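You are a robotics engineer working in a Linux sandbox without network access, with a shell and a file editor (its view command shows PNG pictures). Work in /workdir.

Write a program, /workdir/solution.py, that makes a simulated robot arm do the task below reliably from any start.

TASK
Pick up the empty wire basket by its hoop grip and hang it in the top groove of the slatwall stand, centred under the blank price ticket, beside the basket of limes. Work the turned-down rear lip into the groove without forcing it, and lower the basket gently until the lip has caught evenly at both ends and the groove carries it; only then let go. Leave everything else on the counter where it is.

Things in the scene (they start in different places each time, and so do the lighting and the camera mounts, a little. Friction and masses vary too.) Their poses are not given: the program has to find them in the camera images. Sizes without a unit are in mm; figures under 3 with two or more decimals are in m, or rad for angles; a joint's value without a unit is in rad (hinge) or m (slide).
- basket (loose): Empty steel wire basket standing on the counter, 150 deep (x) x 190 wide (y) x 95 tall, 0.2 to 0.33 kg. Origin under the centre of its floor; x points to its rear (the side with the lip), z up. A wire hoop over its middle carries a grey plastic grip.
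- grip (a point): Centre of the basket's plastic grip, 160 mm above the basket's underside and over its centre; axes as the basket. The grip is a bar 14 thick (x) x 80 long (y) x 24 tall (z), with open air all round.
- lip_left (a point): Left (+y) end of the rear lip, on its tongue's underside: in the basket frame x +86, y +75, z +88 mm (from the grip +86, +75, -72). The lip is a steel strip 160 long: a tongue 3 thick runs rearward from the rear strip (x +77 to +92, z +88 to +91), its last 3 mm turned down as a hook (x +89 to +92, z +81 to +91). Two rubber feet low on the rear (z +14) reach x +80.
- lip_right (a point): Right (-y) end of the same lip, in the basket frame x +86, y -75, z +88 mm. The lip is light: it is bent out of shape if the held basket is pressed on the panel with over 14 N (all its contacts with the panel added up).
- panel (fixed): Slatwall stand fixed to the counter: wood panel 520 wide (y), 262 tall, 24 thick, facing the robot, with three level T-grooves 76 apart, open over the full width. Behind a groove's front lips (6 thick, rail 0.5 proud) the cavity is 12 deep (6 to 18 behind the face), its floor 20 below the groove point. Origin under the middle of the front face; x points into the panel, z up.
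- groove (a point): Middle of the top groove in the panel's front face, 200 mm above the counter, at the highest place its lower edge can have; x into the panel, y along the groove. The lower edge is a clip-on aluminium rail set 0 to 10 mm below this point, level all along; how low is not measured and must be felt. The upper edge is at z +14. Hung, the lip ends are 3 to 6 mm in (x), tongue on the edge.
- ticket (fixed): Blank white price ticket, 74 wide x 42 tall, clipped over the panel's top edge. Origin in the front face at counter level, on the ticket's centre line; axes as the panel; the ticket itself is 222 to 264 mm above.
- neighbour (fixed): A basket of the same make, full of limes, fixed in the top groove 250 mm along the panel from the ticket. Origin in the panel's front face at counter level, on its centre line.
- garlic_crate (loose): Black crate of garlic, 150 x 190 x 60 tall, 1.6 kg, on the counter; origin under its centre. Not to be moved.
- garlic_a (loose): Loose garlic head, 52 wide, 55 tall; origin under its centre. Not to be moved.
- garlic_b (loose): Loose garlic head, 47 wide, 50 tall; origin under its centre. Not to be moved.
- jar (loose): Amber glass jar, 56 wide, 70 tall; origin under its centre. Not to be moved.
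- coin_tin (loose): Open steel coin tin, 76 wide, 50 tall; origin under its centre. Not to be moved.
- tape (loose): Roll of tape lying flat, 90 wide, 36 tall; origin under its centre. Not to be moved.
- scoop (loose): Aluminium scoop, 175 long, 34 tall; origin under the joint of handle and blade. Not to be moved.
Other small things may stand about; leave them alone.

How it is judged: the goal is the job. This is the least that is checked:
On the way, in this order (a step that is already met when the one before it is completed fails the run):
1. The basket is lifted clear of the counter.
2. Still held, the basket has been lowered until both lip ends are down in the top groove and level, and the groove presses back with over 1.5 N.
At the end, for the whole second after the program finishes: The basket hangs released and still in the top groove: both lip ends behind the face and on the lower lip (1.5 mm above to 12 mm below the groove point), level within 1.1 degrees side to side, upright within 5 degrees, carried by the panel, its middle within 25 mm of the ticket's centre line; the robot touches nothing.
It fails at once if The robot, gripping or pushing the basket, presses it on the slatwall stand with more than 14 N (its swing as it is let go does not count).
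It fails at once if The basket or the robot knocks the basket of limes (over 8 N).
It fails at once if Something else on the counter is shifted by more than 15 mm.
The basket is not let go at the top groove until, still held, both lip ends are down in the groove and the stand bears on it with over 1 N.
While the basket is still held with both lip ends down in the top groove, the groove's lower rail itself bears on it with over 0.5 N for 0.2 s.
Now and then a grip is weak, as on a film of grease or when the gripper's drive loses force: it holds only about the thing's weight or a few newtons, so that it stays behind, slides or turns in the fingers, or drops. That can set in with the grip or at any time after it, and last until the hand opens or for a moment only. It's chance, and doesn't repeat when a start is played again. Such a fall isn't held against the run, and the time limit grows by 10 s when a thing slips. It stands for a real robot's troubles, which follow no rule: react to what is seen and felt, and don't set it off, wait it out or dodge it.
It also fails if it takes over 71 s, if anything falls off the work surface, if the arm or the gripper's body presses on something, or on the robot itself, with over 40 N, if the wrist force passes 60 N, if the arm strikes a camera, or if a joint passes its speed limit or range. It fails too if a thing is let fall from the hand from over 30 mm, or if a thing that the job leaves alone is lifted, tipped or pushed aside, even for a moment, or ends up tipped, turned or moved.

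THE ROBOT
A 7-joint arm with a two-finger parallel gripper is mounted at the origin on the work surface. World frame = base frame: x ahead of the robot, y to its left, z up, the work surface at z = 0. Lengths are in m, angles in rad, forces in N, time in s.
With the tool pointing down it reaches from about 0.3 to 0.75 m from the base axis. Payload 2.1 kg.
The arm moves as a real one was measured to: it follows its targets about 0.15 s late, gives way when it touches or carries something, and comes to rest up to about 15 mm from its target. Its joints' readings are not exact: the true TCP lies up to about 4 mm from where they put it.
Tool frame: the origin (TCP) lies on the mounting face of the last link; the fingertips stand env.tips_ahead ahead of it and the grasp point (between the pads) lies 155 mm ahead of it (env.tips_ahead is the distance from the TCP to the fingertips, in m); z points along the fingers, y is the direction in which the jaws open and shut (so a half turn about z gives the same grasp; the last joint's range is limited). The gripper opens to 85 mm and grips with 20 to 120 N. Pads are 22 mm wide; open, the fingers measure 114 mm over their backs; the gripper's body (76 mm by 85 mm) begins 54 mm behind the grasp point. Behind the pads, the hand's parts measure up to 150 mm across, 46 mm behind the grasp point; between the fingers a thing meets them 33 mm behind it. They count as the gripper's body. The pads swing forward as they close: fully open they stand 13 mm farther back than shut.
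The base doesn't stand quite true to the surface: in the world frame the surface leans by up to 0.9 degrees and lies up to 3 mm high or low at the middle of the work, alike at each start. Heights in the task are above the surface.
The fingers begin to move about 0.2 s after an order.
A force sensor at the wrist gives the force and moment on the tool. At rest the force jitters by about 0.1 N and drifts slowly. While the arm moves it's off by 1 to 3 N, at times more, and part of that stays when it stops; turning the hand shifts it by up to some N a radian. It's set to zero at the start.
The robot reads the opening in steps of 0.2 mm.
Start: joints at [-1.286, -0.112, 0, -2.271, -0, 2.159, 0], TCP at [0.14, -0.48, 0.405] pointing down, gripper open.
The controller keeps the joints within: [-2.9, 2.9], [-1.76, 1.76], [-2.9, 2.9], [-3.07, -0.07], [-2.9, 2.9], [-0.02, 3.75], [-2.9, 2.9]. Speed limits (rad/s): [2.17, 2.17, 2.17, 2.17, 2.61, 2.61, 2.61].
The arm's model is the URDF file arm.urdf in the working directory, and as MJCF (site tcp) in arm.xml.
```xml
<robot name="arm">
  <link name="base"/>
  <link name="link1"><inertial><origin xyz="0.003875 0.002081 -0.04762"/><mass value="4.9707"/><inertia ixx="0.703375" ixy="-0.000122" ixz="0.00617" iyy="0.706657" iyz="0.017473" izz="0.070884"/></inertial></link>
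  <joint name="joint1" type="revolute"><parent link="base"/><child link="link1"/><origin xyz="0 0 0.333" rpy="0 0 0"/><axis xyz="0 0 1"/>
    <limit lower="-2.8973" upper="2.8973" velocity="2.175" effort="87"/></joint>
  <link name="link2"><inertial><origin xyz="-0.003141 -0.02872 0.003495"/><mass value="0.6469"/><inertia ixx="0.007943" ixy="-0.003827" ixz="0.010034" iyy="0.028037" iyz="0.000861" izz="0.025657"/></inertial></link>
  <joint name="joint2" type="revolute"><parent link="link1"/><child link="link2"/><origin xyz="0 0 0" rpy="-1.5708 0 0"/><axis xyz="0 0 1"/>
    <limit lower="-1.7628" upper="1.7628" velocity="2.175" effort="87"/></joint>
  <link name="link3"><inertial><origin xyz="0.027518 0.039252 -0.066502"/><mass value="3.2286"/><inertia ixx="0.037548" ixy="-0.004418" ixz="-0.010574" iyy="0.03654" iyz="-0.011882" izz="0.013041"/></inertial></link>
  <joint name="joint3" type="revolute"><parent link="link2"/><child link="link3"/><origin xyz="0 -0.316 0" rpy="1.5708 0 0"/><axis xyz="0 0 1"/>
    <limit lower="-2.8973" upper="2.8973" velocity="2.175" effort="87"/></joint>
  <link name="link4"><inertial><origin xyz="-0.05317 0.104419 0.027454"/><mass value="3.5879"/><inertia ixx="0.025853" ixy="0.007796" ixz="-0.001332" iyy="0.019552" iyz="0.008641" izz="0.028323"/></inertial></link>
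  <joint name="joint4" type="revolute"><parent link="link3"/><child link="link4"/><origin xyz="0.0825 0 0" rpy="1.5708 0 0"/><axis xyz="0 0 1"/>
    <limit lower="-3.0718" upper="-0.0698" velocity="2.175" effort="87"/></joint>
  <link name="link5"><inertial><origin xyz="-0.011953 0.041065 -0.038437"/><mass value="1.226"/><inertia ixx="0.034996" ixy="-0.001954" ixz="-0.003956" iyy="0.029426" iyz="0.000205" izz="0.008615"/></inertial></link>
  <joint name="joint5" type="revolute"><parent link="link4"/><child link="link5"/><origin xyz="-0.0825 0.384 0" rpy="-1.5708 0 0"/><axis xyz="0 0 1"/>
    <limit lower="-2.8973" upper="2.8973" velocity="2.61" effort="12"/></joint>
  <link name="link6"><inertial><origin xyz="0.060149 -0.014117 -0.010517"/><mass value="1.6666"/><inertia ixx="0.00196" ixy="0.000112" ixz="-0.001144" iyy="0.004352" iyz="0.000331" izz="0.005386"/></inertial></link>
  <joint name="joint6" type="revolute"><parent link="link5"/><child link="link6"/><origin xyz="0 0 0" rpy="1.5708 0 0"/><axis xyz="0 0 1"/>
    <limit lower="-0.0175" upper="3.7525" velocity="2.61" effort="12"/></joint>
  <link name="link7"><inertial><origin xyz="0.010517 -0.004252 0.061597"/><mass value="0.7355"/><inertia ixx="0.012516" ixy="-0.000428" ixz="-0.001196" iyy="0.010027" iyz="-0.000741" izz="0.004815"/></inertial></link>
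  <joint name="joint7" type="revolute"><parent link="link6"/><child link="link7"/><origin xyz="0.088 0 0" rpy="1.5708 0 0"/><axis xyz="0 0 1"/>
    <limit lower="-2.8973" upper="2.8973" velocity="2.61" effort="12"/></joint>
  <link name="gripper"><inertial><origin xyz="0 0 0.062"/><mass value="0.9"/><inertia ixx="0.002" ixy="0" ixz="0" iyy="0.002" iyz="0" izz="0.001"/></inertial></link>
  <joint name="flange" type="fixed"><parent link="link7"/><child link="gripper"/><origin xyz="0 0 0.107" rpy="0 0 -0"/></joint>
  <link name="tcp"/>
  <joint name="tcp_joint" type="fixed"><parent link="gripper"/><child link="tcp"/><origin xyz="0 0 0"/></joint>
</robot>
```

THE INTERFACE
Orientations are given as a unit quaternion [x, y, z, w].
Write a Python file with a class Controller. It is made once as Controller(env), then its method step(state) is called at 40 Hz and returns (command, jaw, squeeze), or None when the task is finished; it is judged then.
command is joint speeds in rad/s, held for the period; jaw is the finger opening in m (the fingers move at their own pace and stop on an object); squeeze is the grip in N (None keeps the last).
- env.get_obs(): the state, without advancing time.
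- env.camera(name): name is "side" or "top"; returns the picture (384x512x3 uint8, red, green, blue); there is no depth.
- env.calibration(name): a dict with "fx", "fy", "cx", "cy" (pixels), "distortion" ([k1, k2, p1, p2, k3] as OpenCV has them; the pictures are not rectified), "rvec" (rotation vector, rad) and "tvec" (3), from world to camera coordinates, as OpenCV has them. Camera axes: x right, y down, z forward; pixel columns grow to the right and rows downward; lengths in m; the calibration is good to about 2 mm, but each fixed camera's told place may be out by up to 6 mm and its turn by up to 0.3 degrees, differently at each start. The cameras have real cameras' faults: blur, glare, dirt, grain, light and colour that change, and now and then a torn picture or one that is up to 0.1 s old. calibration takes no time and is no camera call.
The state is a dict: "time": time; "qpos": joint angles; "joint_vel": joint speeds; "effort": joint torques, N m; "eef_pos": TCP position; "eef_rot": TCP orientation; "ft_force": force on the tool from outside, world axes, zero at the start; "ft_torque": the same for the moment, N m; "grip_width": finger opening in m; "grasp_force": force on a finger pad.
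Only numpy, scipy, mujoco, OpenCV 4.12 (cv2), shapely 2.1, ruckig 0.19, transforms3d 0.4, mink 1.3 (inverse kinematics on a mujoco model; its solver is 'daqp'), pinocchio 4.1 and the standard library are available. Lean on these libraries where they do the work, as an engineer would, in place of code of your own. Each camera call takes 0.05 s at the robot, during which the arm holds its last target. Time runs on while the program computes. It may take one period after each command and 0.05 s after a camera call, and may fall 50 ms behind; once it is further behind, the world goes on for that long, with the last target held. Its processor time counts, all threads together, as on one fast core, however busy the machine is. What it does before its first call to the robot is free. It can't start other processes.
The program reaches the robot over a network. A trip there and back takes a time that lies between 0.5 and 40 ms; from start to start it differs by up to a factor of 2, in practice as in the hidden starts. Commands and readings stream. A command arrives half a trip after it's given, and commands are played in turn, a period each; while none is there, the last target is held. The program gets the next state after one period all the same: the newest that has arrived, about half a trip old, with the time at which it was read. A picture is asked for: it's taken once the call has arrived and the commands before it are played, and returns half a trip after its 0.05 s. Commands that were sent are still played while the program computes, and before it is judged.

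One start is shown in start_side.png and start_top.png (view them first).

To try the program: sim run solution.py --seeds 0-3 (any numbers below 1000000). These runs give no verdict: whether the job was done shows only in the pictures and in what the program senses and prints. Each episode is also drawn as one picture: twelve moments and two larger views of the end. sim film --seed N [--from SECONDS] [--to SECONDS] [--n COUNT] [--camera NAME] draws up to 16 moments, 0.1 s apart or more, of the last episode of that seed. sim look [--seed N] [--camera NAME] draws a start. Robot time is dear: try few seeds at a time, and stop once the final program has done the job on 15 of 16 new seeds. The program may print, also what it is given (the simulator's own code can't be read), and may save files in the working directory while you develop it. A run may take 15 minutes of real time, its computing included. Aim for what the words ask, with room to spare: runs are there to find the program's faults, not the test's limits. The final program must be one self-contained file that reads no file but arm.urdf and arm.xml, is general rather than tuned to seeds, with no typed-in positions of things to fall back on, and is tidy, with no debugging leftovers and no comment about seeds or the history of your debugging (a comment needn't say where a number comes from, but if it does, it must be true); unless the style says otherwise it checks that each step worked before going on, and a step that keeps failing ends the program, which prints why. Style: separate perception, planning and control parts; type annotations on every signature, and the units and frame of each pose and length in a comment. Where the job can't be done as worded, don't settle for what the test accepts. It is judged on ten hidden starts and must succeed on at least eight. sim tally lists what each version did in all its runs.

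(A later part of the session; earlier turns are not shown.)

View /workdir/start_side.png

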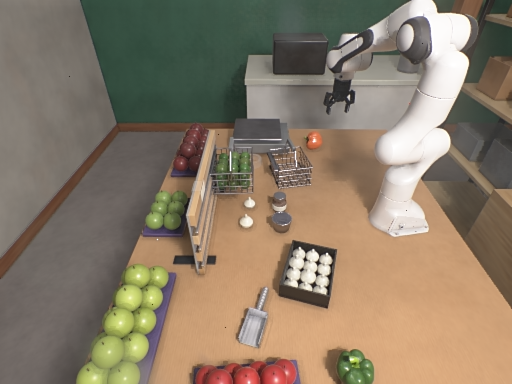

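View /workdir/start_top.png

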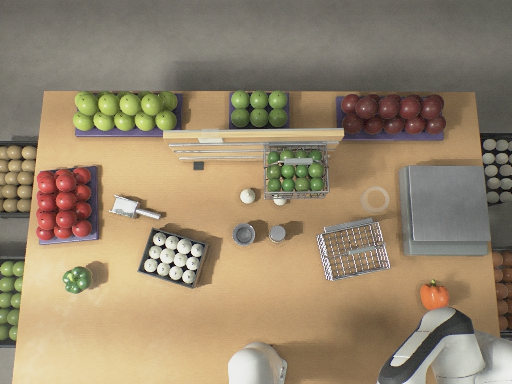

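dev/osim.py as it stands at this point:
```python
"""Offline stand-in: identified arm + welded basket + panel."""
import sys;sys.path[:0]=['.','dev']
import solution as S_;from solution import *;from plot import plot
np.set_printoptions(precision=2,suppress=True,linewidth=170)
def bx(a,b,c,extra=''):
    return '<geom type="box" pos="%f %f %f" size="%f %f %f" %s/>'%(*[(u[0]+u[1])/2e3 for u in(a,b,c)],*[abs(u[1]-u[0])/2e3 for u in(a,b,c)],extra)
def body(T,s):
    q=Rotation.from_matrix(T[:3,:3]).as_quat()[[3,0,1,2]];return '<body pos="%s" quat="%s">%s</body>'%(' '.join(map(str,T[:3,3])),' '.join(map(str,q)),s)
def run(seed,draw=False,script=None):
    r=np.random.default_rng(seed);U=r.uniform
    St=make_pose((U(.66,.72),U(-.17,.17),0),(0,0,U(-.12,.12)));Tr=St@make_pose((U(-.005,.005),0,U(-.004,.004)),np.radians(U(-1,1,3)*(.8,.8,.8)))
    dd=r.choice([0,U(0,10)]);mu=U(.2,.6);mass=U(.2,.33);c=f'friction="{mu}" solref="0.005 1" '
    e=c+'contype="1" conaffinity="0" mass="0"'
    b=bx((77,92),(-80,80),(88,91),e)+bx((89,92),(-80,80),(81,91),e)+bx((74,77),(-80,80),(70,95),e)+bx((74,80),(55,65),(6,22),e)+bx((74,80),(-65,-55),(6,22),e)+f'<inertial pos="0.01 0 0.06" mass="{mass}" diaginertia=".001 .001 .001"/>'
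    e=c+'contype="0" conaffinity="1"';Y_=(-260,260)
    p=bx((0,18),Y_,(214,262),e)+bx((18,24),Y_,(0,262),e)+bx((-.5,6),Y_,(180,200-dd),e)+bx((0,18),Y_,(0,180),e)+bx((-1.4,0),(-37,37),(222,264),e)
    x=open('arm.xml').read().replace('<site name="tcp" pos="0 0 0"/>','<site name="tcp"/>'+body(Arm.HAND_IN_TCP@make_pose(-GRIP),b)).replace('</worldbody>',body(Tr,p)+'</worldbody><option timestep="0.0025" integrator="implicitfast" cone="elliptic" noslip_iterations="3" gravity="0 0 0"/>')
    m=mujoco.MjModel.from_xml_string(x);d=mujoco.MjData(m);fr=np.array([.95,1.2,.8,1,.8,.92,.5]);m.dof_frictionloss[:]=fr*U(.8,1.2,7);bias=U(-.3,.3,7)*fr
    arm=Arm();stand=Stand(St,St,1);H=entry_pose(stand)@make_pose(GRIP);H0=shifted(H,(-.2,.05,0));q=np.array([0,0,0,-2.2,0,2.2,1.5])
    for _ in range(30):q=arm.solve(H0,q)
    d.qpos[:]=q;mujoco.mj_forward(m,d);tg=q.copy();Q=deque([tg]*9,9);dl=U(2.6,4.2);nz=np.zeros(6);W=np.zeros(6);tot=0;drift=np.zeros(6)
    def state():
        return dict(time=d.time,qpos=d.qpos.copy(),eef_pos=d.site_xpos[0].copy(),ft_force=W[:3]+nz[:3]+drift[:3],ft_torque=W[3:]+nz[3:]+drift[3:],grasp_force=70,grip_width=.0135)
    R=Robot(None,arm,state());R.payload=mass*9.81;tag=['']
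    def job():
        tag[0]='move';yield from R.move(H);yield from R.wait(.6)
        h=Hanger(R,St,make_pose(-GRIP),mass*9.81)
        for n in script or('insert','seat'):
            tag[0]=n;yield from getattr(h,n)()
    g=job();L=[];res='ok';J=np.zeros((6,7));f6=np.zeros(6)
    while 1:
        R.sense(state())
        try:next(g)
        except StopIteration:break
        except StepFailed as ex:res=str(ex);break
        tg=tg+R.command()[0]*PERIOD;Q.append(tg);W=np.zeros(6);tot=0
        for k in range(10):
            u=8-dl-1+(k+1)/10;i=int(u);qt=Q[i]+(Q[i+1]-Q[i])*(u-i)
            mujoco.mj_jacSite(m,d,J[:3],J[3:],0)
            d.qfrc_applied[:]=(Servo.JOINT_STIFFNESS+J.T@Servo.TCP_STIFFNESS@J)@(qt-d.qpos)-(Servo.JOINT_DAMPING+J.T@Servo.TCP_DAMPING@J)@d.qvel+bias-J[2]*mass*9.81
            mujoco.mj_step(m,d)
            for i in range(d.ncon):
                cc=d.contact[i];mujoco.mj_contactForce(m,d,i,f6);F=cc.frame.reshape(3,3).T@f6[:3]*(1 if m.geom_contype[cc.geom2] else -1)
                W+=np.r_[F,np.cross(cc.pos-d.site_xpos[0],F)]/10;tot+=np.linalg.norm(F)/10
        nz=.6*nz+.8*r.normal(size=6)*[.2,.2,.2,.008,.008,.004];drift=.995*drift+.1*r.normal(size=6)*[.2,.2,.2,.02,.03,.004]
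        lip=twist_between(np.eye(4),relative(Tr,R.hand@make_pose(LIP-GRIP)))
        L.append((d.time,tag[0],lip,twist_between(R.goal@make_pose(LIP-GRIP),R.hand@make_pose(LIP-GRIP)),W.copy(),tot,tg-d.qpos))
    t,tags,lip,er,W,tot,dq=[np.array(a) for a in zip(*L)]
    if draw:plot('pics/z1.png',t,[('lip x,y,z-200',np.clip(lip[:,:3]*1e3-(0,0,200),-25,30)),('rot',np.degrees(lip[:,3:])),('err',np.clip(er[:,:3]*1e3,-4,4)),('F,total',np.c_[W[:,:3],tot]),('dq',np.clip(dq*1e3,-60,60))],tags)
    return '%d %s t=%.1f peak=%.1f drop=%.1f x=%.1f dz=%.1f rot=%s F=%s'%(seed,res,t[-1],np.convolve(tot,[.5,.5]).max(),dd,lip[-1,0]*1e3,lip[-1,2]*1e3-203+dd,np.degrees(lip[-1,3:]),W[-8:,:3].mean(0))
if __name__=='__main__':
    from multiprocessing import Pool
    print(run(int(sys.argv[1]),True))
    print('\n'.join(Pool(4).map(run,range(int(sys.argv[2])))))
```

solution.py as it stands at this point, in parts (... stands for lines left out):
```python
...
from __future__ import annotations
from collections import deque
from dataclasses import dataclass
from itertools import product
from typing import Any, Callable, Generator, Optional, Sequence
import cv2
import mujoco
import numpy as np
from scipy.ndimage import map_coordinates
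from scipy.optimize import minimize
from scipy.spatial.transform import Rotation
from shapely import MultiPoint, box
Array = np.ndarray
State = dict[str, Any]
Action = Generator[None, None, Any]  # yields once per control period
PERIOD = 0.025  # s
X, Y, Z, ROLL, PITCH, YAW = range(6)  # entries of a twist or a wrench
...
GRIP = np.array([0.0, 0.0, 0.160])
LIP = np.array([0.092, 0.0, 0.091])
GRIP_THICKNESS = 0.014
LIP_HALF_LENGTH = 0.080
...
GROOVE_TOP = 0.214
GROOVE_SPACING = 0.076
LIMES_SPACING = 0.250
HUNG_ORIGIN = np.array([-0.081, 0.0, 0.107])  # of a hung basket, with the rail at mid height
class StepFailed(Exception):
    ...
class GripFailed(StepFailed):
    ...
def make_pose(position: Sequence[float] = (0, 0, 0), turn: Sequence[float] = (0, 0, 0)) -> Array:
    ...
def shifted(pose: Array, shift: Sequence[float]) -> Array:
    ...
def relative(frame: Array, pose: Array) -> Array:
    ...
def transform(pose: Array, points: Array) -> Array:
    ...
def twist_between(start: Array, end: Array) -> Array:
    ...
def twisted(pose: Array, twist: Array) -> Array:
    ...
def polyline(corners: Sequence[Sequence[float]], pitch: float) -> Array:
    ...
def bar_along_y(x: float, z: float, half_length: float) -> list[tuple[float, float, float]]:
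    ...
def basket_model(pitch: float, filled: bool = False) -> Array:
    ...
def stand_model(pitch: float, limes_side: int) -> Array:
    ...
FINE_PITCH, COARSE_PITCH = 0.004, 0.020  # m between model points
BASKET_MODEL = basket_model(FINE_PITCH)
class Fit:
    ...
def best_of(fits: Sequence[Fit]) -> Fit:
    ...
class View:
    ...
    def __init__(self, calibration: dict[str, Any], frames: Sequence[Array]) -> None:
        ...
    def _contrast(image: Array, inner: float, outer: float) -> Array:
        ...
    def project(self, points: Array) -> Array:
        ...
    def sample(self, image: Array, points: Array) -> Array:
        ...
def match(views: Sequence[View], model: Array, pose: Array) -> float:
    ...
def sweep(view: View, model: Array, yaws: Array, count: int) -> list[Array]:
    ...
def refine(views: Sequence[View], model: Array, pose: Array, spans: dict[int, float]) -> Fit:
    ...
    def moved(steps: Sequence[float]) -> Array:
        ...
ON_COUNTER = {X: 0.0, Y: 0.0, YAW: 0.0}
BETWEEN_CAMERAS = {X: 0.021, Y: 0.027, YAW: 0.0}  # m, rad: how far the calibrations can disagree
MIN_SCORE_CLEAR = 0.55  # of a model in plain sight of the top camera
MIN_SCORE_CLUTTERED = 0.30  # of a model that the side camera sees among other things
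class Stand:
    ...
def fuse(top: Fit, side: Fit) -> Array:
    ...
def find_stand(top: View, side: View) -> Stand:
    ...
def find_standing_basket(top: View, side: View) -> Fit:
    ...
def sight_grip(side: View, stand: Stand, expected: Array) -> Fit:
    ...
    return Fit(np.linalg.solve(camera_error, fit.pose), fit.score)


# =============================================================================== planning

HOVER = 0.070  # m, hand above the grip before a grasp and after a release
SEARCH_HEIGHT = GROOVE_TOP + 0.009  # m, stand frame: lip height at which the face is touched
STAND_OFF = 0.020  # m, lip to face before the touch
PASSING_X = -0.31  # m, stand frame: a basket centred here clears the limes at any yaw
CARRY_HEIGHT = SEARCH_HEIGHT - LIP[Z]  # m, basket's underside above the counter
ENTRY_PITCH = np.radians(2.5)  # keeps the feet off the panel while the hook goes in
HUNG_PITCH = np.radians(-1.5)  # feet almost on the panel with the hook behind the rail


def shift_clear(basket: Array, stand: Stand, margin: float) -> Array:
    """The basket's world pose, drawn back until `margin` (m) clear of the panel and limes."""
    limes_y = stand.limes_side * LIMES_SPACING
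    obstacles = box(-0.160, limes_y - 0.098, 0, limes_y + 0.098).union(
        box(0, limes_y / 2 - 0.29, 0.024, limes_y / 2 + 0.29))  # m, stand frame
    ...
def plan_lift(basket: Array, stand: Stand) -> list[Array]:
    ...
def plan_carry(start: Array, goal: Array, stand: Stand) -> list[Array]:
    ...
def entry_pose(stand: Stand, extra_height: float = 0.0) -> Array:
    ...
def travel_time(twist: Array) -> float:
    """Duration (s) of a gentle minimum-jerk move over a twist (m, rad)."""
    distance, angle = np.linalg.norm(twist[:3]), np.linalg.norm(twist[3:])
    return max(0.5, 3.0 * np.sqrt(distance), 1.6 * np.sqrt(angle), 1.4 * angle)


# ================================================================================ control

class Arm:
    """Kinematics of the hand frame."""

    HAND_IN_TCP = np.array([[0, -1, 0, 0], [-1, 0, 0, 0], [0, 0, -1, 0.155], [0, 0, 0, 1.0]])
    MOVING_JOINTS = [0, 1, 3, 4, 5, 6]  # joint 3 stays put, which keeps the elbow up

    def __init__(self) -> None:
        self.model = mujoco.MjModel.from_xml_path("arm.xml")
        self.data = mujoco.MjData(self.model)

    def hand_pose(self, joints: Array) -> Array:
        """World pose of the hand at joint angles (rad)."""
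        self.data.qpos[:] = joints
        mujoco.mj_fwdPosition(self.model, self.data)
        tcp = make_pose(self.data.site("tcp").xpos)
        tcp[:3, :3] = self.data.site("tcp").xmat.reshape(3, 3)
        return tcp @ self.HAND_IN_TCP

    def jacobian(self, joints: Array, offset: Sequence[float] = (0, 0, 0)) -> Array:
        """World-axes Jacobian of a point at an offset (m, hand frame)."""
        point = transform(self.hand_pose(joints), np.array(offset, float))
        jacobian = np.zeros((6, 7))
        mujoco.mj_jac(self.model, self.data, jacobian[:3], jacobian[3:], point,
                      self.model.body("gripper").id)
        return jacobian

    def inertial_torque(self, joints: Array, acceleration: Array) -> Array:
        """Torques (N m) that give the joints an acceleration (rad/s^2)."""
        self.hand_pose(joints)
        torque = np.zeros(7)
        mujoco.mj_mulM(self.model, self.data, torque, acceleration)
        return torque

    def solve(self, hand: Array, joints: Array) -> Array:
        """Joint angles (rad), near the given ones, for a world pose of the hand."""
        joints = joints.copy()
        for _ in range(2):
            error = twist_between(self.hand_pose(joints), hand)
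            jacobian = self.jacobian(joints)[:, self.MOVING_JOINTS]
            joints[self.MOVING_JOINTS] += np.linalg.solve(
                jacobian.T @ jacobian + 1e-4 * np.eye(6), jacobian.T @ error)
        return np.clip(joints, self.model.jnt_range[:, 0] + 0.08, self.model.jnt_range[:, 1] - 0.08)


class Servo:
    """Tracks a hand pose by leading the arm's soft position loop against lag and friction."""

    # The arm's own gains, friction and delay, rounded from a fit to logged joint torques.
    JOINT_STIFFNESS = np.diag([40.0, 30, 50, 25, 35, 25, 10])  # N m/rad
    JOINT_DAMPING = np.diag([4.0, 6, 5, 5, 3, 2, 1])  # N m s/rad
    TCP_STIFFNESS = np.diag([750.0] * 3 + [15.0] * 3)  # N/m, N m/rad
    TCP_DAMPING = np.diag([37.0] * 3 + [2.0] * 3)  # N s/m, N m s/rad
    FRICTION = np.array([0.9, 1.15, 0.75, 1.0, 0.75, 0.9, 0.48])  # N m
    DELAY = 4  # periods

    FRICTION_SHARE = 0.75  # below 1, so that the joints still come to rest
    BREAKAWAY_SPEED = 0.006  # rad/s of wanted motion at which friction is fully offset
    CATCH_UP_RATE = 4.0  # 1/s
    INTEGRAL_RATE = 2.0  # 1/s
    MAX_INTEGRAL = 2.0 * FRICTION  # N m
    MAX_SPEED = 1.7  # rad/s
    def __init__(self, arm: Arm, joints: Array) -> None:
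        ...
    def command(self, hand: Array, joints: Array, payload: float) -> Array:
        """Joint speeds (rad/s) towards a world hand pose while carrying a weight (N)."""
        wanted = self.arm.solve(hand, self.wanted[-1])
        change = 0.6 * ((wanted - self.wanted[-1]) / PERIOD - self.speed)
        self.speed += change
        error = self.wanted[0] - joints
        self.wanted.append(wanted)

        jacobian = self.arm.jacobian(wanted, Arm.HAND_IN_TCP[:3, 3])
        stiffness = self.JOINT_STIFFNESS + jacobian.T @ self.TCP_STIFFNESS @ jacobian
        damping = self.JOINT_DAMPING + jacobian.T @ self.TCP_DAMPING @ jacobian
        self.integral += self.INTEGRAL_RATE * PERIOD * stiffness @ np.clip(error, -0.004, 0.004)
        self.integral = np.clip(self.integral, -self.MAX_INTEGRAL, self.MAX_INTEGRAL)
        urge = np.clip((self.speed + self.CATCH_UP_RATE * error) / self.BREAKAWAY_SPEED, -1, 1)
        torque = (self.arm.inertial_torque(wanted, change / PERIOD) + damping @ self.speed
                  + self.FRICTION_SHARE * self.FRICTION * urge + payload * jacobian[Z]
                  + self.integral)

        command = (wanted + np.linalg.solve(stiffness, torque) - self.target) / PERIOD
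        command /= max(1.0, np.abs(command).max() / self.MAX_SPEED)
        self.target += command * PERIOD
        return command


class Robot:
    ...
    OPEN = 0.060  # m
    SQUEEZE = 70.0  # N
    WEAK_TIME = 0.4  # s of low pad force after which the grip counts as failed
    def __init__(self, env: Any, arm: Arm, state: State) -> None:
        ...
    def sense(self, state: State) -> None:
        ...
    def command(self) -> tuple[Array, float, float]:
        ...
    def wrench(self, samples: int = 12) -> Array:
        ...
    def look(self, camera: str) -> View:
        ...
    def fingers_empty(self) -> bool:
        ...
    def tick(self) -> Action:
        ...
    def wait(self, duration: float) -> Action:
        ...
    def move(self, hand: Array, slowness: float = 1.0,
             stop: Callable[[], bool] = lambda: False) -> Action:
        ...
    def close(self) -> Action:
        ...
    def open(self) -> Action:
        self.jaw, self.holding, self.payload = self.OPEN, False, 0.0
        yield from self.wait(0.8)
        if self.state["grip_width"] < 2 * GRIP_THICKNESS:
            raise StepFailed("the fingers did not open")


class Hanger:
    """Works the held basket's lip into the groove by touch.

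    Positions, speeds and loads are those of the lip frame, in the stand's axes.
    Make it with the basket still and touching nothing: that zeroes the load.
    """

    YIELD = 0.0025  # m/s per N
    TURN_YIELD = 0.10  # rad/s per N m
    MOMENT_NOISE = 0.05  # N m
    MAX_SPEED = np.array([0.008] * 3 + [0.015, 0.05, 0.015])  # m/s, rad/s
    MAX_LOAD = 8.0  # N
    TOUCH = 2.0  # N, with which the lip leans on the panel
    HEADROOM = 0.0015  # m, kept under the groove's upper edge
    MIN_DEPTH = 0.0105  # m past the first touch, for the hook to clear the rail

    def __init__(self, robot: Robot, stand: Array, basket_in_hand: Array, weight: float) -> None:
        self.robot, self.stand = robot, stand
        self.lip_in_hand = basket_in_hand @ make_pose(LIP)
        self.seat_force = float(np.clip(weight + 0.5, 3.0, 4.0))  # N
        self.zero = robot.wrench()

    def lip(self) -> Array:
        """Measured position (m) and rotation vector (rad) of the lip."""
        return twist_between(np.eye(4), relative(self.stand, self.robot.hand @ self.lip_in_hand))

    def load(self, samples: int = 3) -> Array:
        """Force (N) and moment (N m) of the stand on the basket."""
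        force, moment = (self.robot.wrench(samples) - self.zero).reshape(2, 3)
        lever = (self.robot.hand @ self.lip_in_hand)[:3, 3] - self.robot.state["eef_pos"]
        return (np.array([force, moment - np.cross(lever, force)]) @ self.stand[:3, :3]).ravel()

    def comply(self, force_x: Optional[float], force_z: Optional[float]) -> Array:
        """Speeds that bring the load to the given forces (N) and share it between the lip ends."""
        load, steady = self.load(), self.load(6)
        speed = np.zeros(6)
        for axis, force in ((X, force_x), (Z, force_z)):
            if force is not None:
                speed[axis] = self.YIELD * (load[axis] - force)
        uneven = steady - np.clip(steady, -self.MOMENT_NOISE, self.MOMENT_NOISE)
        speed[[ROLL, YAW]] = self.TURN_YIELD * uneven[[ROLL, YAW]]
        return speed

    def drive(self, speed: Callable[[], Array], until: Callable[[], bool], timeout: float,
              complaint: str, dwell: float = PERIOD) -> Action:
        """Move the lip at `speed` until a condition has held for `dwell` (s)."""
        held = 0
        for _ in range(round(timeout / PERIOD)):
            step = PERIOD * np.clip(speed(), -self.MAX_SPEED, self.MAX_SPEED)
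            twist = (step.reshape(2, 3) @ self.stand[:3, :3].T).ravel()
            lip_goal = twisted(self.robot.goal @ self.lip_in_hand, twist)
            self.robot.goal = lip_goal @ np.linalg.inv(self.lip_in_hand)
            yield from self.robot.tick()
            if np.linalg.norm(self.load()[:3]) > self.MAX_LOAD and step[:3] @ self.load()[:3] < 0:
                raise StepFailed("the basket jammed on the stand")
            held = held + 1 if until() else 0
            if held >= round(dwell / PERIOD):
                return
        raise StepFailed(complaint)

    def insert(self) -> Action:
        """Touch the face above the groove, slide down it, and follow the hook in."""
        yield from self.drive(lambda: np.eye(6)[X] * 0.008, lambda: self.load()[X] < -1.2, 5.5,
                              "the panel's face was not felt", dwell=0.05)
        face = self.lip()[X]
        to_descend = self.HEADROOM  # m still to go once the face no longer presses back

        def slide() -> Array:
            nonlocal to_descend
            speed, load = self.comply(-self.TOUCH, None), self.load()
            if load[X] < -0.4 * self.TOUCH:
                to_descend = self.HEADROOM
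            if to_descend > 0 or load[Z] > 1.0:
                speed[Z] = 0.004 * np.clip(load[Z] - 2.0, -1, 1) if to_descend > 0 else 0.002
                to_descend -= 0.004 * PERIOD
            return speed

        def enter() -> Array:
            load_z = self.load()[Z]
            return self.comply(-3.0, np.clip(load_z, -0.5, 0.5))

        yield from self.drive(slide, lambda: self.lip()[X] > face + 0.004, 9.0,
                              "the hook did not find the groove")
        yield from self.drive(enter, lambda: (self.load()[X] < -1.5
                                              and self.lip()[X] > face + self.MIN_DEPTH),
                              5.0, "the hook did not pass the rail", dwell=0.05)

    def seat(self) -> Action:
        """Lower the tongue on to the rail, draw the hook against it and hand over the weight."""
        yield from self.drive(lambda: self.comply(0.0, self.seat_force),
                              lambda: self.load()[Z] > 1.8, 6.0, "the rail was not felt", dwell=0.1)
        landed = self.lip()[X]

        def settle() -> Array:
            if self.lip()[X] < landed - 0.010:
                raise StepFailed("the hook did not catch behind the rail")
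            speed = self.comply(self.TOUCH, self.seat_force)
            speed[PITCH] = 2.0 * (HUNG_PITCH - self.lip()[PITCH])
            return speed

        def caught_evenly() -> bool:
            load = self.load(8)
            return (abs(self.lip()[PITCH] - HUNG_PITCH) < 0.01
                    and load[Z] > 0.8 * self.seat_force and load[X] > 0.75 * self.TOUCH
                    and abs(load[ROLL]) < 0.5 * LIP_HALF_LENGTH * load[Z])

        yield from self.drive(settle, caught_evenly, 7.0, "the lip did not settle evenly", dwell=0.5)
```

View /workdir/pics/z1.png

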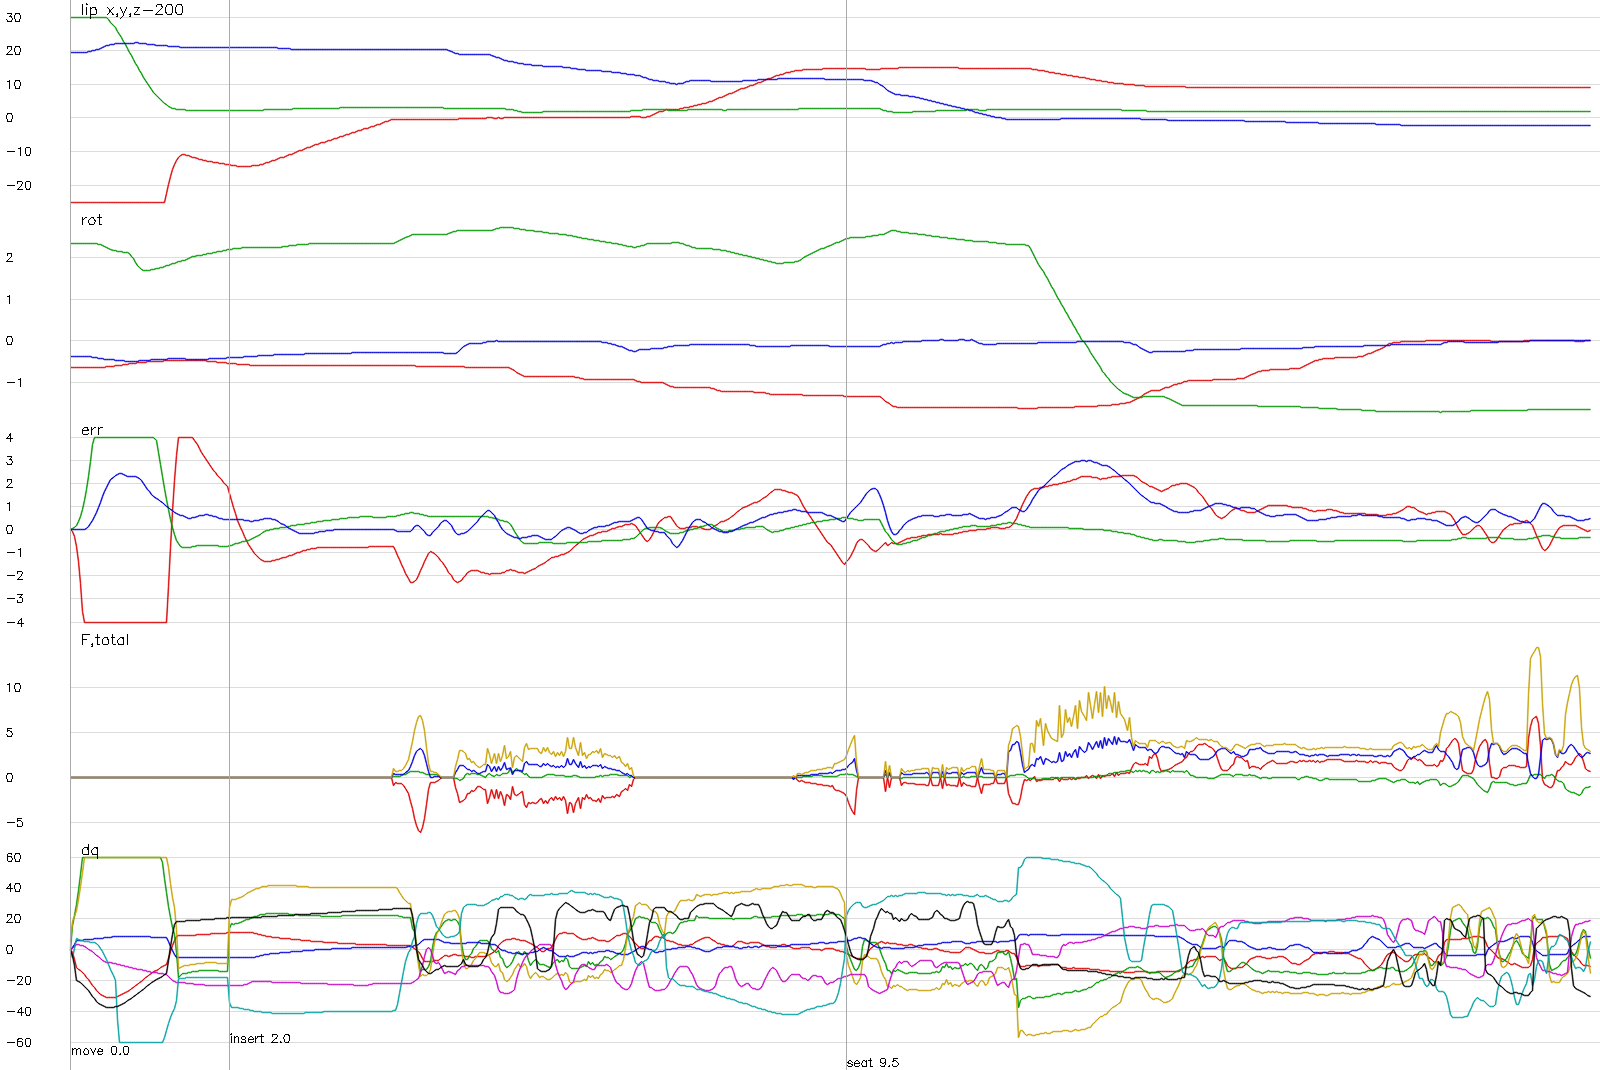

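```bash
cd /workdir; python3 - <<'E'
s=open('solution.py').read()
s=s[:s.index('class Hanger:')]+'''class Hanger:
    """Works the held basket's lip into the groove by touch.

    Positions, speeds and loads are those of the lip frame, in the stand's axes.
    Make it with the basket still and touching nothing: that zeroes the load.
    """

    CREEP = 0.005  # m/s
    YIELD = 0.0012  # m/s per N
    TURN_YIELD = 0.08  # rad/s per N m
    FORCE_NOISE = 0.3  # N
    MOMENT_NOISE = 0.07  # N m
    MAX_SPEED = np.array([0.008] * 3 + [0.015, 0.05, 0.015])  # m/s, rad/s
    MAX_LOAD = 9.0  # N
    CONTACT = 1.2  # N, at which a touch is noticed
    LEAN = 2.2  # N, with which the hook slides on the face
    HEADROOM = 0.0015  # m, kept under the groove's upper edge
    MIN_DEPTH = 0.0105  # m past the first touch, for the hook to clear the rail

    def __init__(self, robot: Robot, stand: Array, basket_in_hand: Array) -> None:
        self.robot, self.stand = robot, stand
        self.lip_in_hand = basket_in_hand @ make_pose(LIP)
        self.zero = robot.wrench()

    def lip(self) -> Array:
        """Measured position (m) and rotation vector (rad) of the lip."""
        return twist_between(np.eye(4), relative(self.stand, self.robot.hand @ self.lip_in_hand))

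    def load(self, samples: int = 3) -> Array:
        """Force (N) and moment (N m) of the stand on the basket."""
        force, moment = (self.robot.wrench(samples) - self.zero).reshape(2, 3)
        lever = (self.robot.hand @ self.lip_in_hand)[:3, 3] - self.robot.state["eef_pos"]
        return (np.array([force, moment - np.cross(lever, force)]) @ self.stand[:3, :3]).ravel()

    def give(self, axis: int, wanted: float = 0.0) -> float:
        """Speed (m/s or rad/s) that brings the load on one axis to a value (N or N m)."""
        gain, noise = ((self.YIELD, self.FORCE_NOISE) if axis <= Z
                       else (self.TURN_YIELD, self.MOMENT_NOISE))
        excess = self.load(4 if axis <= Z else 8)[axis] - wanted
        return float(gain * (excess - np.clip(excess, -noise, noise)))

    def drive(self, speeds: Callable[[], dict[int, float]], until: Callable[[], bool],
              timeout: float, complaint: str, dwell: float = 0.05) -> Action:
        """Move the lip at speeds per axis until a condition has held for `dwell` (s)."""
        held = 0
        for _ in range(round(timeout / PERIOD)):
            speed = np.zeros(6)
            for axis, value in speeds().items():
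                speed[axis] = np.clip(value, -self.MAX_SPEED[axis], self.MAX_SPEED[axis])
            twist = PERIOD * (speed.reshape(2, 3) @ self.stand[:3, :3].T).ravel()
            lip_goal = twisted(self.robot.goal @ self.lip_in_hand, twist)
            self.robot.goal = lip_goal @ np.linalg.inv(self.lip_in_hand)
            yield from self.robot.tick()
            force = self.load()[:3]
            if np.linalg.norm(force) > self.MAX_LOAD and speed[:3] @ force < 0:
                raise StepFailed("the basket jammed on the stand")
            held = held + 1 if until() else 0
            if held >= round(dwell / PERIOD):
                return
        raise StepFailed(complaint)

    def probe(self, axis: int, reach: float, complaint: str) -> Action:
        """Creep along an axis, by at most `reach` (m, signed), until something resists."""
        sign = np.sign(reach)
        yield from self.drive(lambda: {X: self.give(X), axis: sign * self.CREEP},
                              lambda: -sign * self.load()[axis] > self.CONTACT,
                              abs(reach) / self.CREEP, complaint)

    def back_off(self, axis: int, distance: float) -> Action:
        """Leave a contact by a small distance (m, signed) along an axis."""
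        end = self.lip()[axis] + distance
        yield from self.drive(
            lambda: {axis: np.clip(3.0 * (end - self.lip()[axis]), -self.CREEP, self.CREEP)},
            lambda: (end - self.lip()[axis]) / distance < 0.5, 3.0, "the lip is stuck")

    def insert(self) -> Action:
        """Touch the face above the groove, slide down it, and follow the hook in."""
        yield from self.probe(X, STAND_OFF + 0.020, "the panel's face was not felt")
        face = self.lip()[X]
        to_descend = self.HEADROOM  # m still to go once the face no longer presses back

        def slide() -> dict[int, float]:
            nonlocal to_descend
            load = self.load()
            to_descend = (self.HEADROOM if load[X] < -0.4 * self.LEAN
                          else to_descend - 0.8 * self.CREEP * PERIOD)
            sink = 0.8 * self.CREEP * np.clip((3.0 - load[Z]) / 1.5, -1, 1)
            return {X: self.give(X, -self.LEAN), Z: -sink if to_descend > 0 else self.give(Z),
                    YAW: self.give(YAW)}

        def enter() -> dict[int, float]:
            push = self.CREEP * np.clip((3.0 + self.load()[X]) / 2.5, -1, 1)
            return {X: push, Z: self.give(Z), ROLL: self.give(ROLL)}

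        yield from self.drive(slide, lambda: self.lip()[X] > face + 0.0035, 10.0,
                              "the hook did not find the groove")
        yield from self.drive(enter, lambda: (self.load()[X] < -self.CONTACT
                                              and self.lip()[X] > face + self.MIN_DEPTH),
                              5.0, "the hook did not pass the rail")

    def catch(self) -> Action:
        """Feel for the rail below, then make sure that the hook is behind it."""
        yield from self.back_off(X, -0.0012)
        yield from self.probe(Z, -0.026, "the rail was not felt")
        yield from self.back_off(Z, 0.0012)
        yield from self.probe(X, -0.011, "the hook did not catch behind the rail")
        yield from self.back_off(X, 0.0005)

    def seat(self, weight: float) -> Action:
        """Right the basket and lower it until the rail bears its weight (N) at both ends."""
        bearing = float(np.clip(weight + 0.7, 3.3, 4.0))  # N

        def caught_evenly() -> bool:
            load = self.load(10)
            return load[Z] > bearing - 0.8 and abs(load[ROLL]) < 0.6 * LIP_HALF_LENGTH * load[Z]

        yield from self.drive(lambda: {X: self.give(X), Z: self.give(Z), PITCH: -0.04},
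                              lambda: self.lip()[PITCH] < 0.004, 3.0, "the basket did not right")
        yield from self.drive(
            lambda: {X: self.give(X), Z: self.give(Z, bearing), ROLL: self.give(ROLL)},
            caught_evenly, 9.0, "the lip did not settle evenly", dwell=0.5)
'''
s=s.replace("HUNG_PITCH = np.radians(-1.5)  # feet almost on the panel with the hook behind the rail\n","")
s=s.replace("STAND_OFF = 0.020","STAND_OFF = 0.012")
s=s.replace("""        self.integral += self.INTEGRAL_RATE * PERIOD * stiffness @ np.clip(error, -0.004, 0.004)
""","""        calm = 1 / (1 + (np.abs(self.speed).max() / 0.15) ** 2)  # at speed the error is mostly lag
        self.integral += calm * self.INTEGRAL_RATE * PERIOD * stiffness @ error
""")
open('solution.py','w').write(s)
s=open('dev/osim.py').read()
s=s.replace("make_pose(-GRIP),mass*9.81)","make_pose(-GRIP))").replace("('insert','seat')","('insert','catch','seat')").replace("getattr(h,n)()","getattr(h,n)(*([mass*9.81] if n=='seat' else []))").replace("yield from R.move(H);","yield from R.move(shifted(H,(-.02,0,0)));yield from R.wait(.3);yield from R.move(H);")
open('dev/osim.py','w').write(s)
E
export OMP_NUM_THREADS=1; time python3 dev/osim.py 1 32
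```

View /workdir/pics/z1.png

```text
1 the lip is stuck t=21.6 peak=4.7 drop=0.0 x=9.5 dz=1.7 rot=[ 0.06  2.09 -0.03] F=[0.07 0.01 0.03]
0 ok t=27.7 peak=5.6 drop=5.4 x=10.7 dz=0.1 rot=[ 0.01 -0.29 -0.09] F=[ 0.17 -0.    2.61]
1 the lip is stuck t=21.6 peak=4.7 drop=0.0 x=9.5 dz=1.7 rot=[ 0.06  2.09 -0.03] F=[0.07 0.01 0.03]
2 the lip did not settle evenly t=28.1 peak=6.9 drop=0.0 x=11.3 dz=0.0 rot=[ 0.02  0.24 -0.13] F=[0.04 0.06 2.73]
3 the lip is stuck t=21.1 peak=5.7 drop=0.0 x=9.5 dz=1.4 rot=[0.15 2.65 0.01] F=[ 0.56 -0.    0.2 ]
4 the lip did not settle evenly t=29.0 peak=6.2 drop=0.0 x=10.0 dz=0.1 rot=[-0.01 -0.75  0.01] F=[ 0.61 -1.03  3.22]
5 the lip is stuck t=20.1 peak=7.3 drop=0.0 x=9.5 dz=2.5 rot=[ 0.21  2.54 -0.01] F=[ 2.51  0.01 -0.57]
6 the lip is stuck t=19.4 peak=7.4 drop=0.0 x=9.5 dz=3.4 rot=[-0.14  2.08 -0.08] F=[ 3.6  -0.3   0.55]
7 the lip did not settle evenly t=29.0 peak=4.8 drop=0.0 x=12.1 dz=-0.0 rot=[ 0.    0.38 -0.06] F=[0.48 0.09 2.28]
8 the lip did not settle evenly t=28.2 peak=5.7 drop=1.1 x=11.3 dz=0.0 rot=[-0.02 -0.05  0.01] F=[-0.04  0.05  2.27]
9 ok t=30.0 peak=6.4 drop=0.3 x=9.3 dz=0.2 rot=[ 0.03 -0.93 -0.1 ] F=[0.86 0.13 2.27]
10 ok t=22.9 peak=11.7 drop=4.3 x=10.9 dz=1.2 rot=[ 0.79 -0.71 -0.01] F=[-1.5   0.55  3.55]
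11 the lip did not settle evenly t=29.5 peak=5.9 drop=9.5 x=10.3 dz=-0.0 rot=[-0.    0.48 -0.05] F=[-0.06 -0.68  3.74]
12 the lip did not settle evenly t=29.0 peak=7.7 drop=0.0 x=9.2 dz=0.1 rot=[ 0.01 -0.57 -0.18] F=[-1.03 -0.1   5.08]
13 the lip did not settle evenly t=30.0 peak=7.7 drop=0.0 x=11.0 dz=0.1 rot=[ 0.   -0.41 -0.15] F=[-0.35 -0.5   3.44]
14 ok t=23.1 peak=6.6 drop=4.7 x=11.0 dz=0.2 rot=[-0.07 -0.64 -0.05] F=[-1.29 -0.58  3.43]
15 the lip is stuck t=20.4 peak=5.9 drop=0.0 x=9.4 dz=3.3 rot=[0.57 2.1  0.01] F=[ 2.    0.86 -0.18]
16 the lip did not settle evenly t=29.5 peak=6.6 drop=0.0 x=9.5 dz=0.2 rot=[ 0.01 -0.93  0.05] F=[-0.92  0.58  3.82]
17 the lip did not settle evenly t=29.4 peak=12.9 drop=0.0 x=9.0 dz=0.0 rot=[-0.   -0.09  0.  ] F=[-0.54 -0.08  3.87]
18 the lip did not settle evenly t=26.9 peak=6.5 drop=0.0 x=9.4 dz=0.1 rot=[ 0.01 -0.49 -0.03] F=[-0.63 -0.11  3.47]
19 ok t=29.1 peak=7.5 drop=0.0 x=10.0 dz=0.2 rot=[-0.02 -0.76 -0.01] F=[-0.05 -0.15  3.33]
20 the lip did not settle evenly t=28.9 peak=6.9 drop=6.9 x=11.3 dz=-0.0 rot=[-0.01  0.55 -0.09] F=[ 0.18 -0.7   2.28]
21 the lip did not settle evenly t=28.8 peak=9.0 drop=9.6 x=11.0 dz=0.0 rot=[-0.   -0.06 -0.24] F=[-0.16 -0.33  3.25]
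22 the lip is stuck t=21.6 peak=7.4 drop=0.0 x=9.4 dz=1.3 rot=[0.2  2.11 0.02] F=[ 0.39 -0.02  0.17]
23 the lip did not settle evenly t=29.0 peak=9.2 drop=7.2 x=10.7 dz=0.0 rot=[-0.03  0.29 -0.25] F=[-0.45 -0.27  3.28]
24 the lip did not settle evenly t=28.3 peak=7.0 drop=0.0 x=10.0 dz=0.1 rot=[ 0.01 -0.73  0.05] F=[0.87 0.16 2.61]
25 the lip is stuck t=20.9 peak=8.7 drop=0.0 x=9.4 dz=2.5 rot=[0.52 1.79 0.09] F=[ 0.11 -0.05  0.03]
26 ok t=20.9 peak=5.6 drop=0.0 x=10.9 dz=1.2 rot=[-0.75 -0.67 -0.07] F=[-0.91 -0.53  3.39]
27 ok t=21.8 peak=6.2 drop=2.9 x=11.9 dz=0.2 rot=[-0.21  0.49 -0.42] F=[0.61 1.06 3.6 ]
28 the lip did not settle evenly t=29.8 peak=5.6 drop=5.3 x=9.5 dz=0.1 rot=[ 0.   -0.78 -0.01] F=[-0.45 -0.19  3.29]
29 the lip did not settle evenly t=29.2 peak=9.0 drop=0.0 x=10.6 dz=0.0 rot=[ 0.01 -0.05  0.01] F=[-0.6   1.26  4.64]
30 the lip did not settle evenly t=29.6 peak=8.7 drop=4.0 x=10.6 dz=0.0 rot=[ 0.02  0.05 -0.09] F=[-0.04  0.62  2.8 ]
31 the lip did not settle evenly t=29.7 peak=6.4 drop=9.8 x=10.6 dz=-0.0 rot=[ 0.01  0.49 -0.1 ] F=[-0.79 -0.17  4.03]

real	0m11.651s
user	0m38.035s
sys	0m0.199s
```

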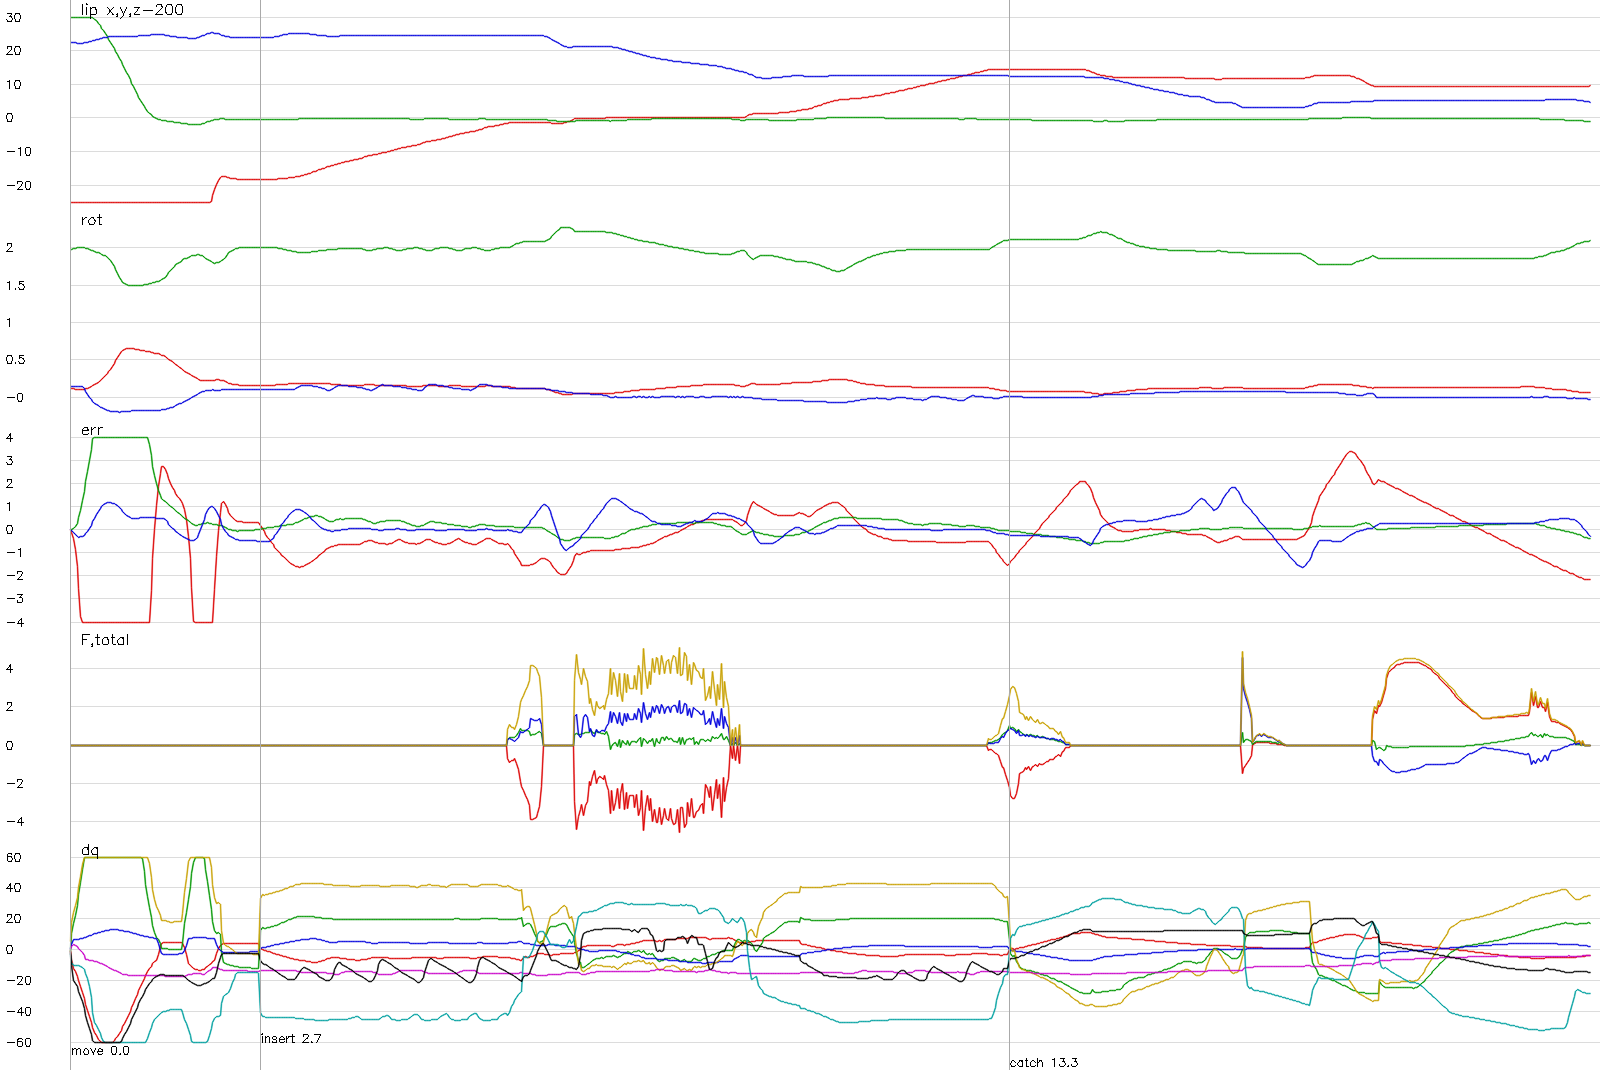

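```bash
cd /workdir; python3 - <<'E'
s=open('solution.py').read()
def rep(a,b):
    global s
    assert a in s,a
    s=s.replace(a,b)
rep("""        end = self.lip()[axis] + distance
        yield from self.drive(
            lambda: {axis: np.clip(3.0 * (end - self.lip()[axis]), -self.CREEP, self.CREEP)},
            lambda: (end - self.lip()[axis]) / distance < 0.5, 3.0, "the lip is stuck")
""","""        start = self.lip()[axis]
        yield from self.drive(lambda: {axis: np.sign(distance) * self.CREEP},
                              lambda: (self.lip(self.robot.goal)[axis] - start) / distance >= 1,
                              3.0, "the lip is stuck", dwell=PERIOD)
""")
rep('''    def lip(self) -> Array:
        """Measured position (m) and rotation vector (rad) of the lip."""
        return twist_between(np.eye(4), relative(self.stand, self.robot.hand @ self.lip_in_hand))
''','''    def lip(self, hand: Optional[Array] = None) -> Array:
        """Position (m) and rotation vector (rad) of the lip: measured, or at a world hand pose."""
        hand = self.robot.hand if hand is None else hand
        return twist_between(np.eye(4), relative(self.stand, hand @ self.lip_in_hand))
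''')
s=s[:s.index("        def caught_evenly")]+'''        ends_felt: set[int] = set()  # signs of y of the lip ends that have borne load

        def lower() -> dict[int, float]:
            load = self.load(8)
            if load[Z] > 0.6 * bearing:
                centre = load[ROLL] / load[Z]  # m, where along the lip the load acts
                ends_felt.update(s for s in (-1, 1) if s * centre > -0.3 * LIP_HALF_LENGTH)
            return {X: self.give(X), Z: self.give(Z, bearing),
                    ROLL: self.give(ROLL) * (0.25 if len(ends_felt) == 2 else 1.0)}

        yield from self.drive(lambda: {X: self.give(X), Z: self.give(Z), PITCH: -0.04},
                              lambda: self.lip(self.robot.goal)[PITCH] < 0.002, 3.0,
                              "the basket did not come upright")
        yield from self.drive(lower, lambda: len(ends_felt) == 2 and self.load(6)[Z] > bearing - 0.9,
                              9.0, "the lip did not settle evenly", dwell=0.6)
'''
rep("""command = (wanted + np.linalg.solve(stiffness, torque) - self.target) / PERIOD""","""lead = np.linalg.solve(stiffness, torque) + calm * self.ERROR_GAIN * error
        command = (wanted + lead - self.target) / PERIOD""")
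rep("    INTEGRAL_RATE =","    ERROR_GAIN = 0.5\n    INTEGRAL_RATE =")
open('solution.py','w').write(s)
s=open('dev/osim.py').read()
rep("U(.8,1.2,7)","U(.88,1.12,7)")
rep("    return '%d","    if script==():pass\n    global M;M=(res=='ok',t[-1],np.convolve(tot,[.5,.5]).max(),np.sqrt((er[tags!='move'][:,[0,2]]**2).mean())*1e3,abs(np.degrees(lip[-1,3])))\n    return '%d")
open('dev/osim.py','w').write(s)
E
cat > dev/tune.py <<'E'
import sys;sys.path[:0]=['.','dev']
import osim;from solution import *
from multiprocessing import Pool
def f(p):
    Servo.FRICTION_SHARE,Servo.BREAKAWAY_SPEED,Servo.CATCH_UP_RATE,Servo.ERROR_GAIN,Servo.INTEGRAL_RATE=p;A=[]
    for s in range(12):osim.run(s);A.append(osim.M)
    A=np.array(A,float);return p,A.mean(0),A.max(0)[1:]
P=[(a,b,c,d,e) for a in(.75,.9) for b,c in((.006,4),(.008,8),(.015,8),(.003,4)) for d in(0,.7) for e in(1,2.5)]
for r in Pool(4).imap(f,P):print(*r)
E
export OMP_NUM_THREADS=1; time python3 dev/tune.py
```

```text
(0.75, 0.006, 4, 0, 1) [ 1.   19.6   5.06  0.9   0.08] [21.33  7.03  1.01  0.66]
(0.75, 0.006, 4, 0, 2.5) [ 1.   19.57  6.    0.8   0.05] [21.23  8.15  0.93  0.26]
(0.75, 0.006, 4, 0.7, 1) [ 1.   19.29  5.4   0.71  0.13] [21.23  7.74  0.82  0.71]
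(0.75, 0.006, 4, 0.7, 2.5) [ 1.   19.52  5.84  0.67  0.04] [20.83  7.58  0.75  0.16]
(0.75, 0.008, 8, 0, 1) [ 1.   19.7   5.38  0.9   0.09] [21.18  6.93  0.98  0.58]
(0.75, 0.008, 8, 0, 2.5) [ 1.   19.38  5.95  0.77  0.06] [20.58  7.13  0.9   0.29]
(0.75, 0.008, 8, 0.7, 1) [ 1.   19.69  6.02  0.71  0.04] [21.35  7.42  0.77  0.11]
(0.75, 0.008, 8, 0.7, 2.5) [ 1.   19.44  6.05  0.67  0.05] [20.8   7.65  0.74  0.18]
(0.75, 0.015, 8, 0, 1) [ 1.   19.45  5.28  0.91  0.1 ] [21.25  6.92  1.02  0.65]
(0.75, 0.015, 8, 0, 2.5) [ 1.   19.51  5.84  0.81  0.05] [21.38  6.66  0.88  0.16]
(0.75, 0.015, 8, 0.7, 1) [ 1.   19.65  5.59  0.74  0.05] [21.3   7.41  0.81  0.18]
(0.75, 0.015, 8, 0.7, 2.5) [ 1.   19.32  6.14  0.7   0.05] [20.83  8.62  0.75  0.15]
(0.75, 0.003, 4, 0, 1) [ 1.   19.82  5.72  0.88  0.03] [21.33  6.92  0.99  0.24]
(0.75, 0.003, 4, 0, 2.5) [ 1.   19.51  6.13  0.79  0.06] [21.28  7.    0.88  0.38]
(0.75, 0.003, 4, 0.7, 1) [ 1.   19.76  6.02  0.71  0.04] [21.33  7.74  0.81  0.18]
(0.75, 0.003, 4, 0.7, 2.5) [ 1.   19.67  6.41  0.67  0.05] [21.2   8.14  0.73  0.18]
(0.9, 0.006, 4, 0, 1) [ 1.   19.23  5.38  0.74  0.08] [20.78  8.04  0.88  0.67]
(0.9, 0.006, 4, 0, 2.5) [ 1.   19.02  5.83  0.67  0.09] [20.45  7.91  0.76  0.72]
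(0.9, 0.006, 4, 0.7, 1) [ 1.   19.27  6.04  0.62  0.09] [20.85  8.72  0.7   0.72]
(0.9, 0.006, 4, 0.7, 2.5) [ 1.   19.14  6.03  0.59  0.1 ] [20.83  8.52  0.64  0.8 ]
(0.9, 0.008, 8, 0, 1) [ 1.   19.41  5.73  0.71  0.04] [20.83  7.85  0.79  0.1 ]
(0.9, 0.008, 8, 0, 2.5) [ 1.   18.81  6.59  0.67  0.09] [20.15  9.77  0.78  0.61]
(0.9, 0.008, 8, 0.7, 1) [ 1.   19.32  6.28  0.61  0.1 ] [21.03  8.51  0.67  0.63]
(0.9, 0.008, 8, 0.7, 2.5) [ 1.   19.01  6.49  0.59  0.1 ] [20.25  8.27  0.65  0.74]
(0.9, 0.015, 8, 0, 1) [ 1.   19.39  5.78  0.75  0.04] [21.13  7.84  0.84  0.13]
(0.9, 0.015, 8, 0, 2.5) [ 1.   18.88  6.11  0.7   0.1 ] [20.18  9.69  0.78  0.78]
(0.9, 0.015, 8, 0.7, 1) [ 1.   19.49  5.87  0.66  0.1 ] [21.18  8.39  0.71  0.64]
(0.9, 0.015, 8, 0.7, 2.5) [ 1.   19.09  6.54  0.63  0.05] [20.75  8.78  0.68  0.24]
(0.9, 0.003, 4, 0, 1) [ 1.   19.57  6.26  0.74  0.03] [21.03  7.92  0.87  0.16]
(0.9, 0.003, 4, 0, 2.5) [ 1.   19.21  6.51  0.68  0.1 ] [20.7   7.77  0.81  0.76]
(0.9, 0.003, 4, 0.7, 1) [ 1.   19.62  6.44  0.62  0.09] [21.43  8.69  0.67  0.68]
(0.9, 0.003, 4, 0.7, 2.5) [ 1.   19.34  6.58  0.58  0.09] [20.83  8.39  0.65  0.67]

real	1m20.069s
user	5m9.426s
sys	0m0.193s
```

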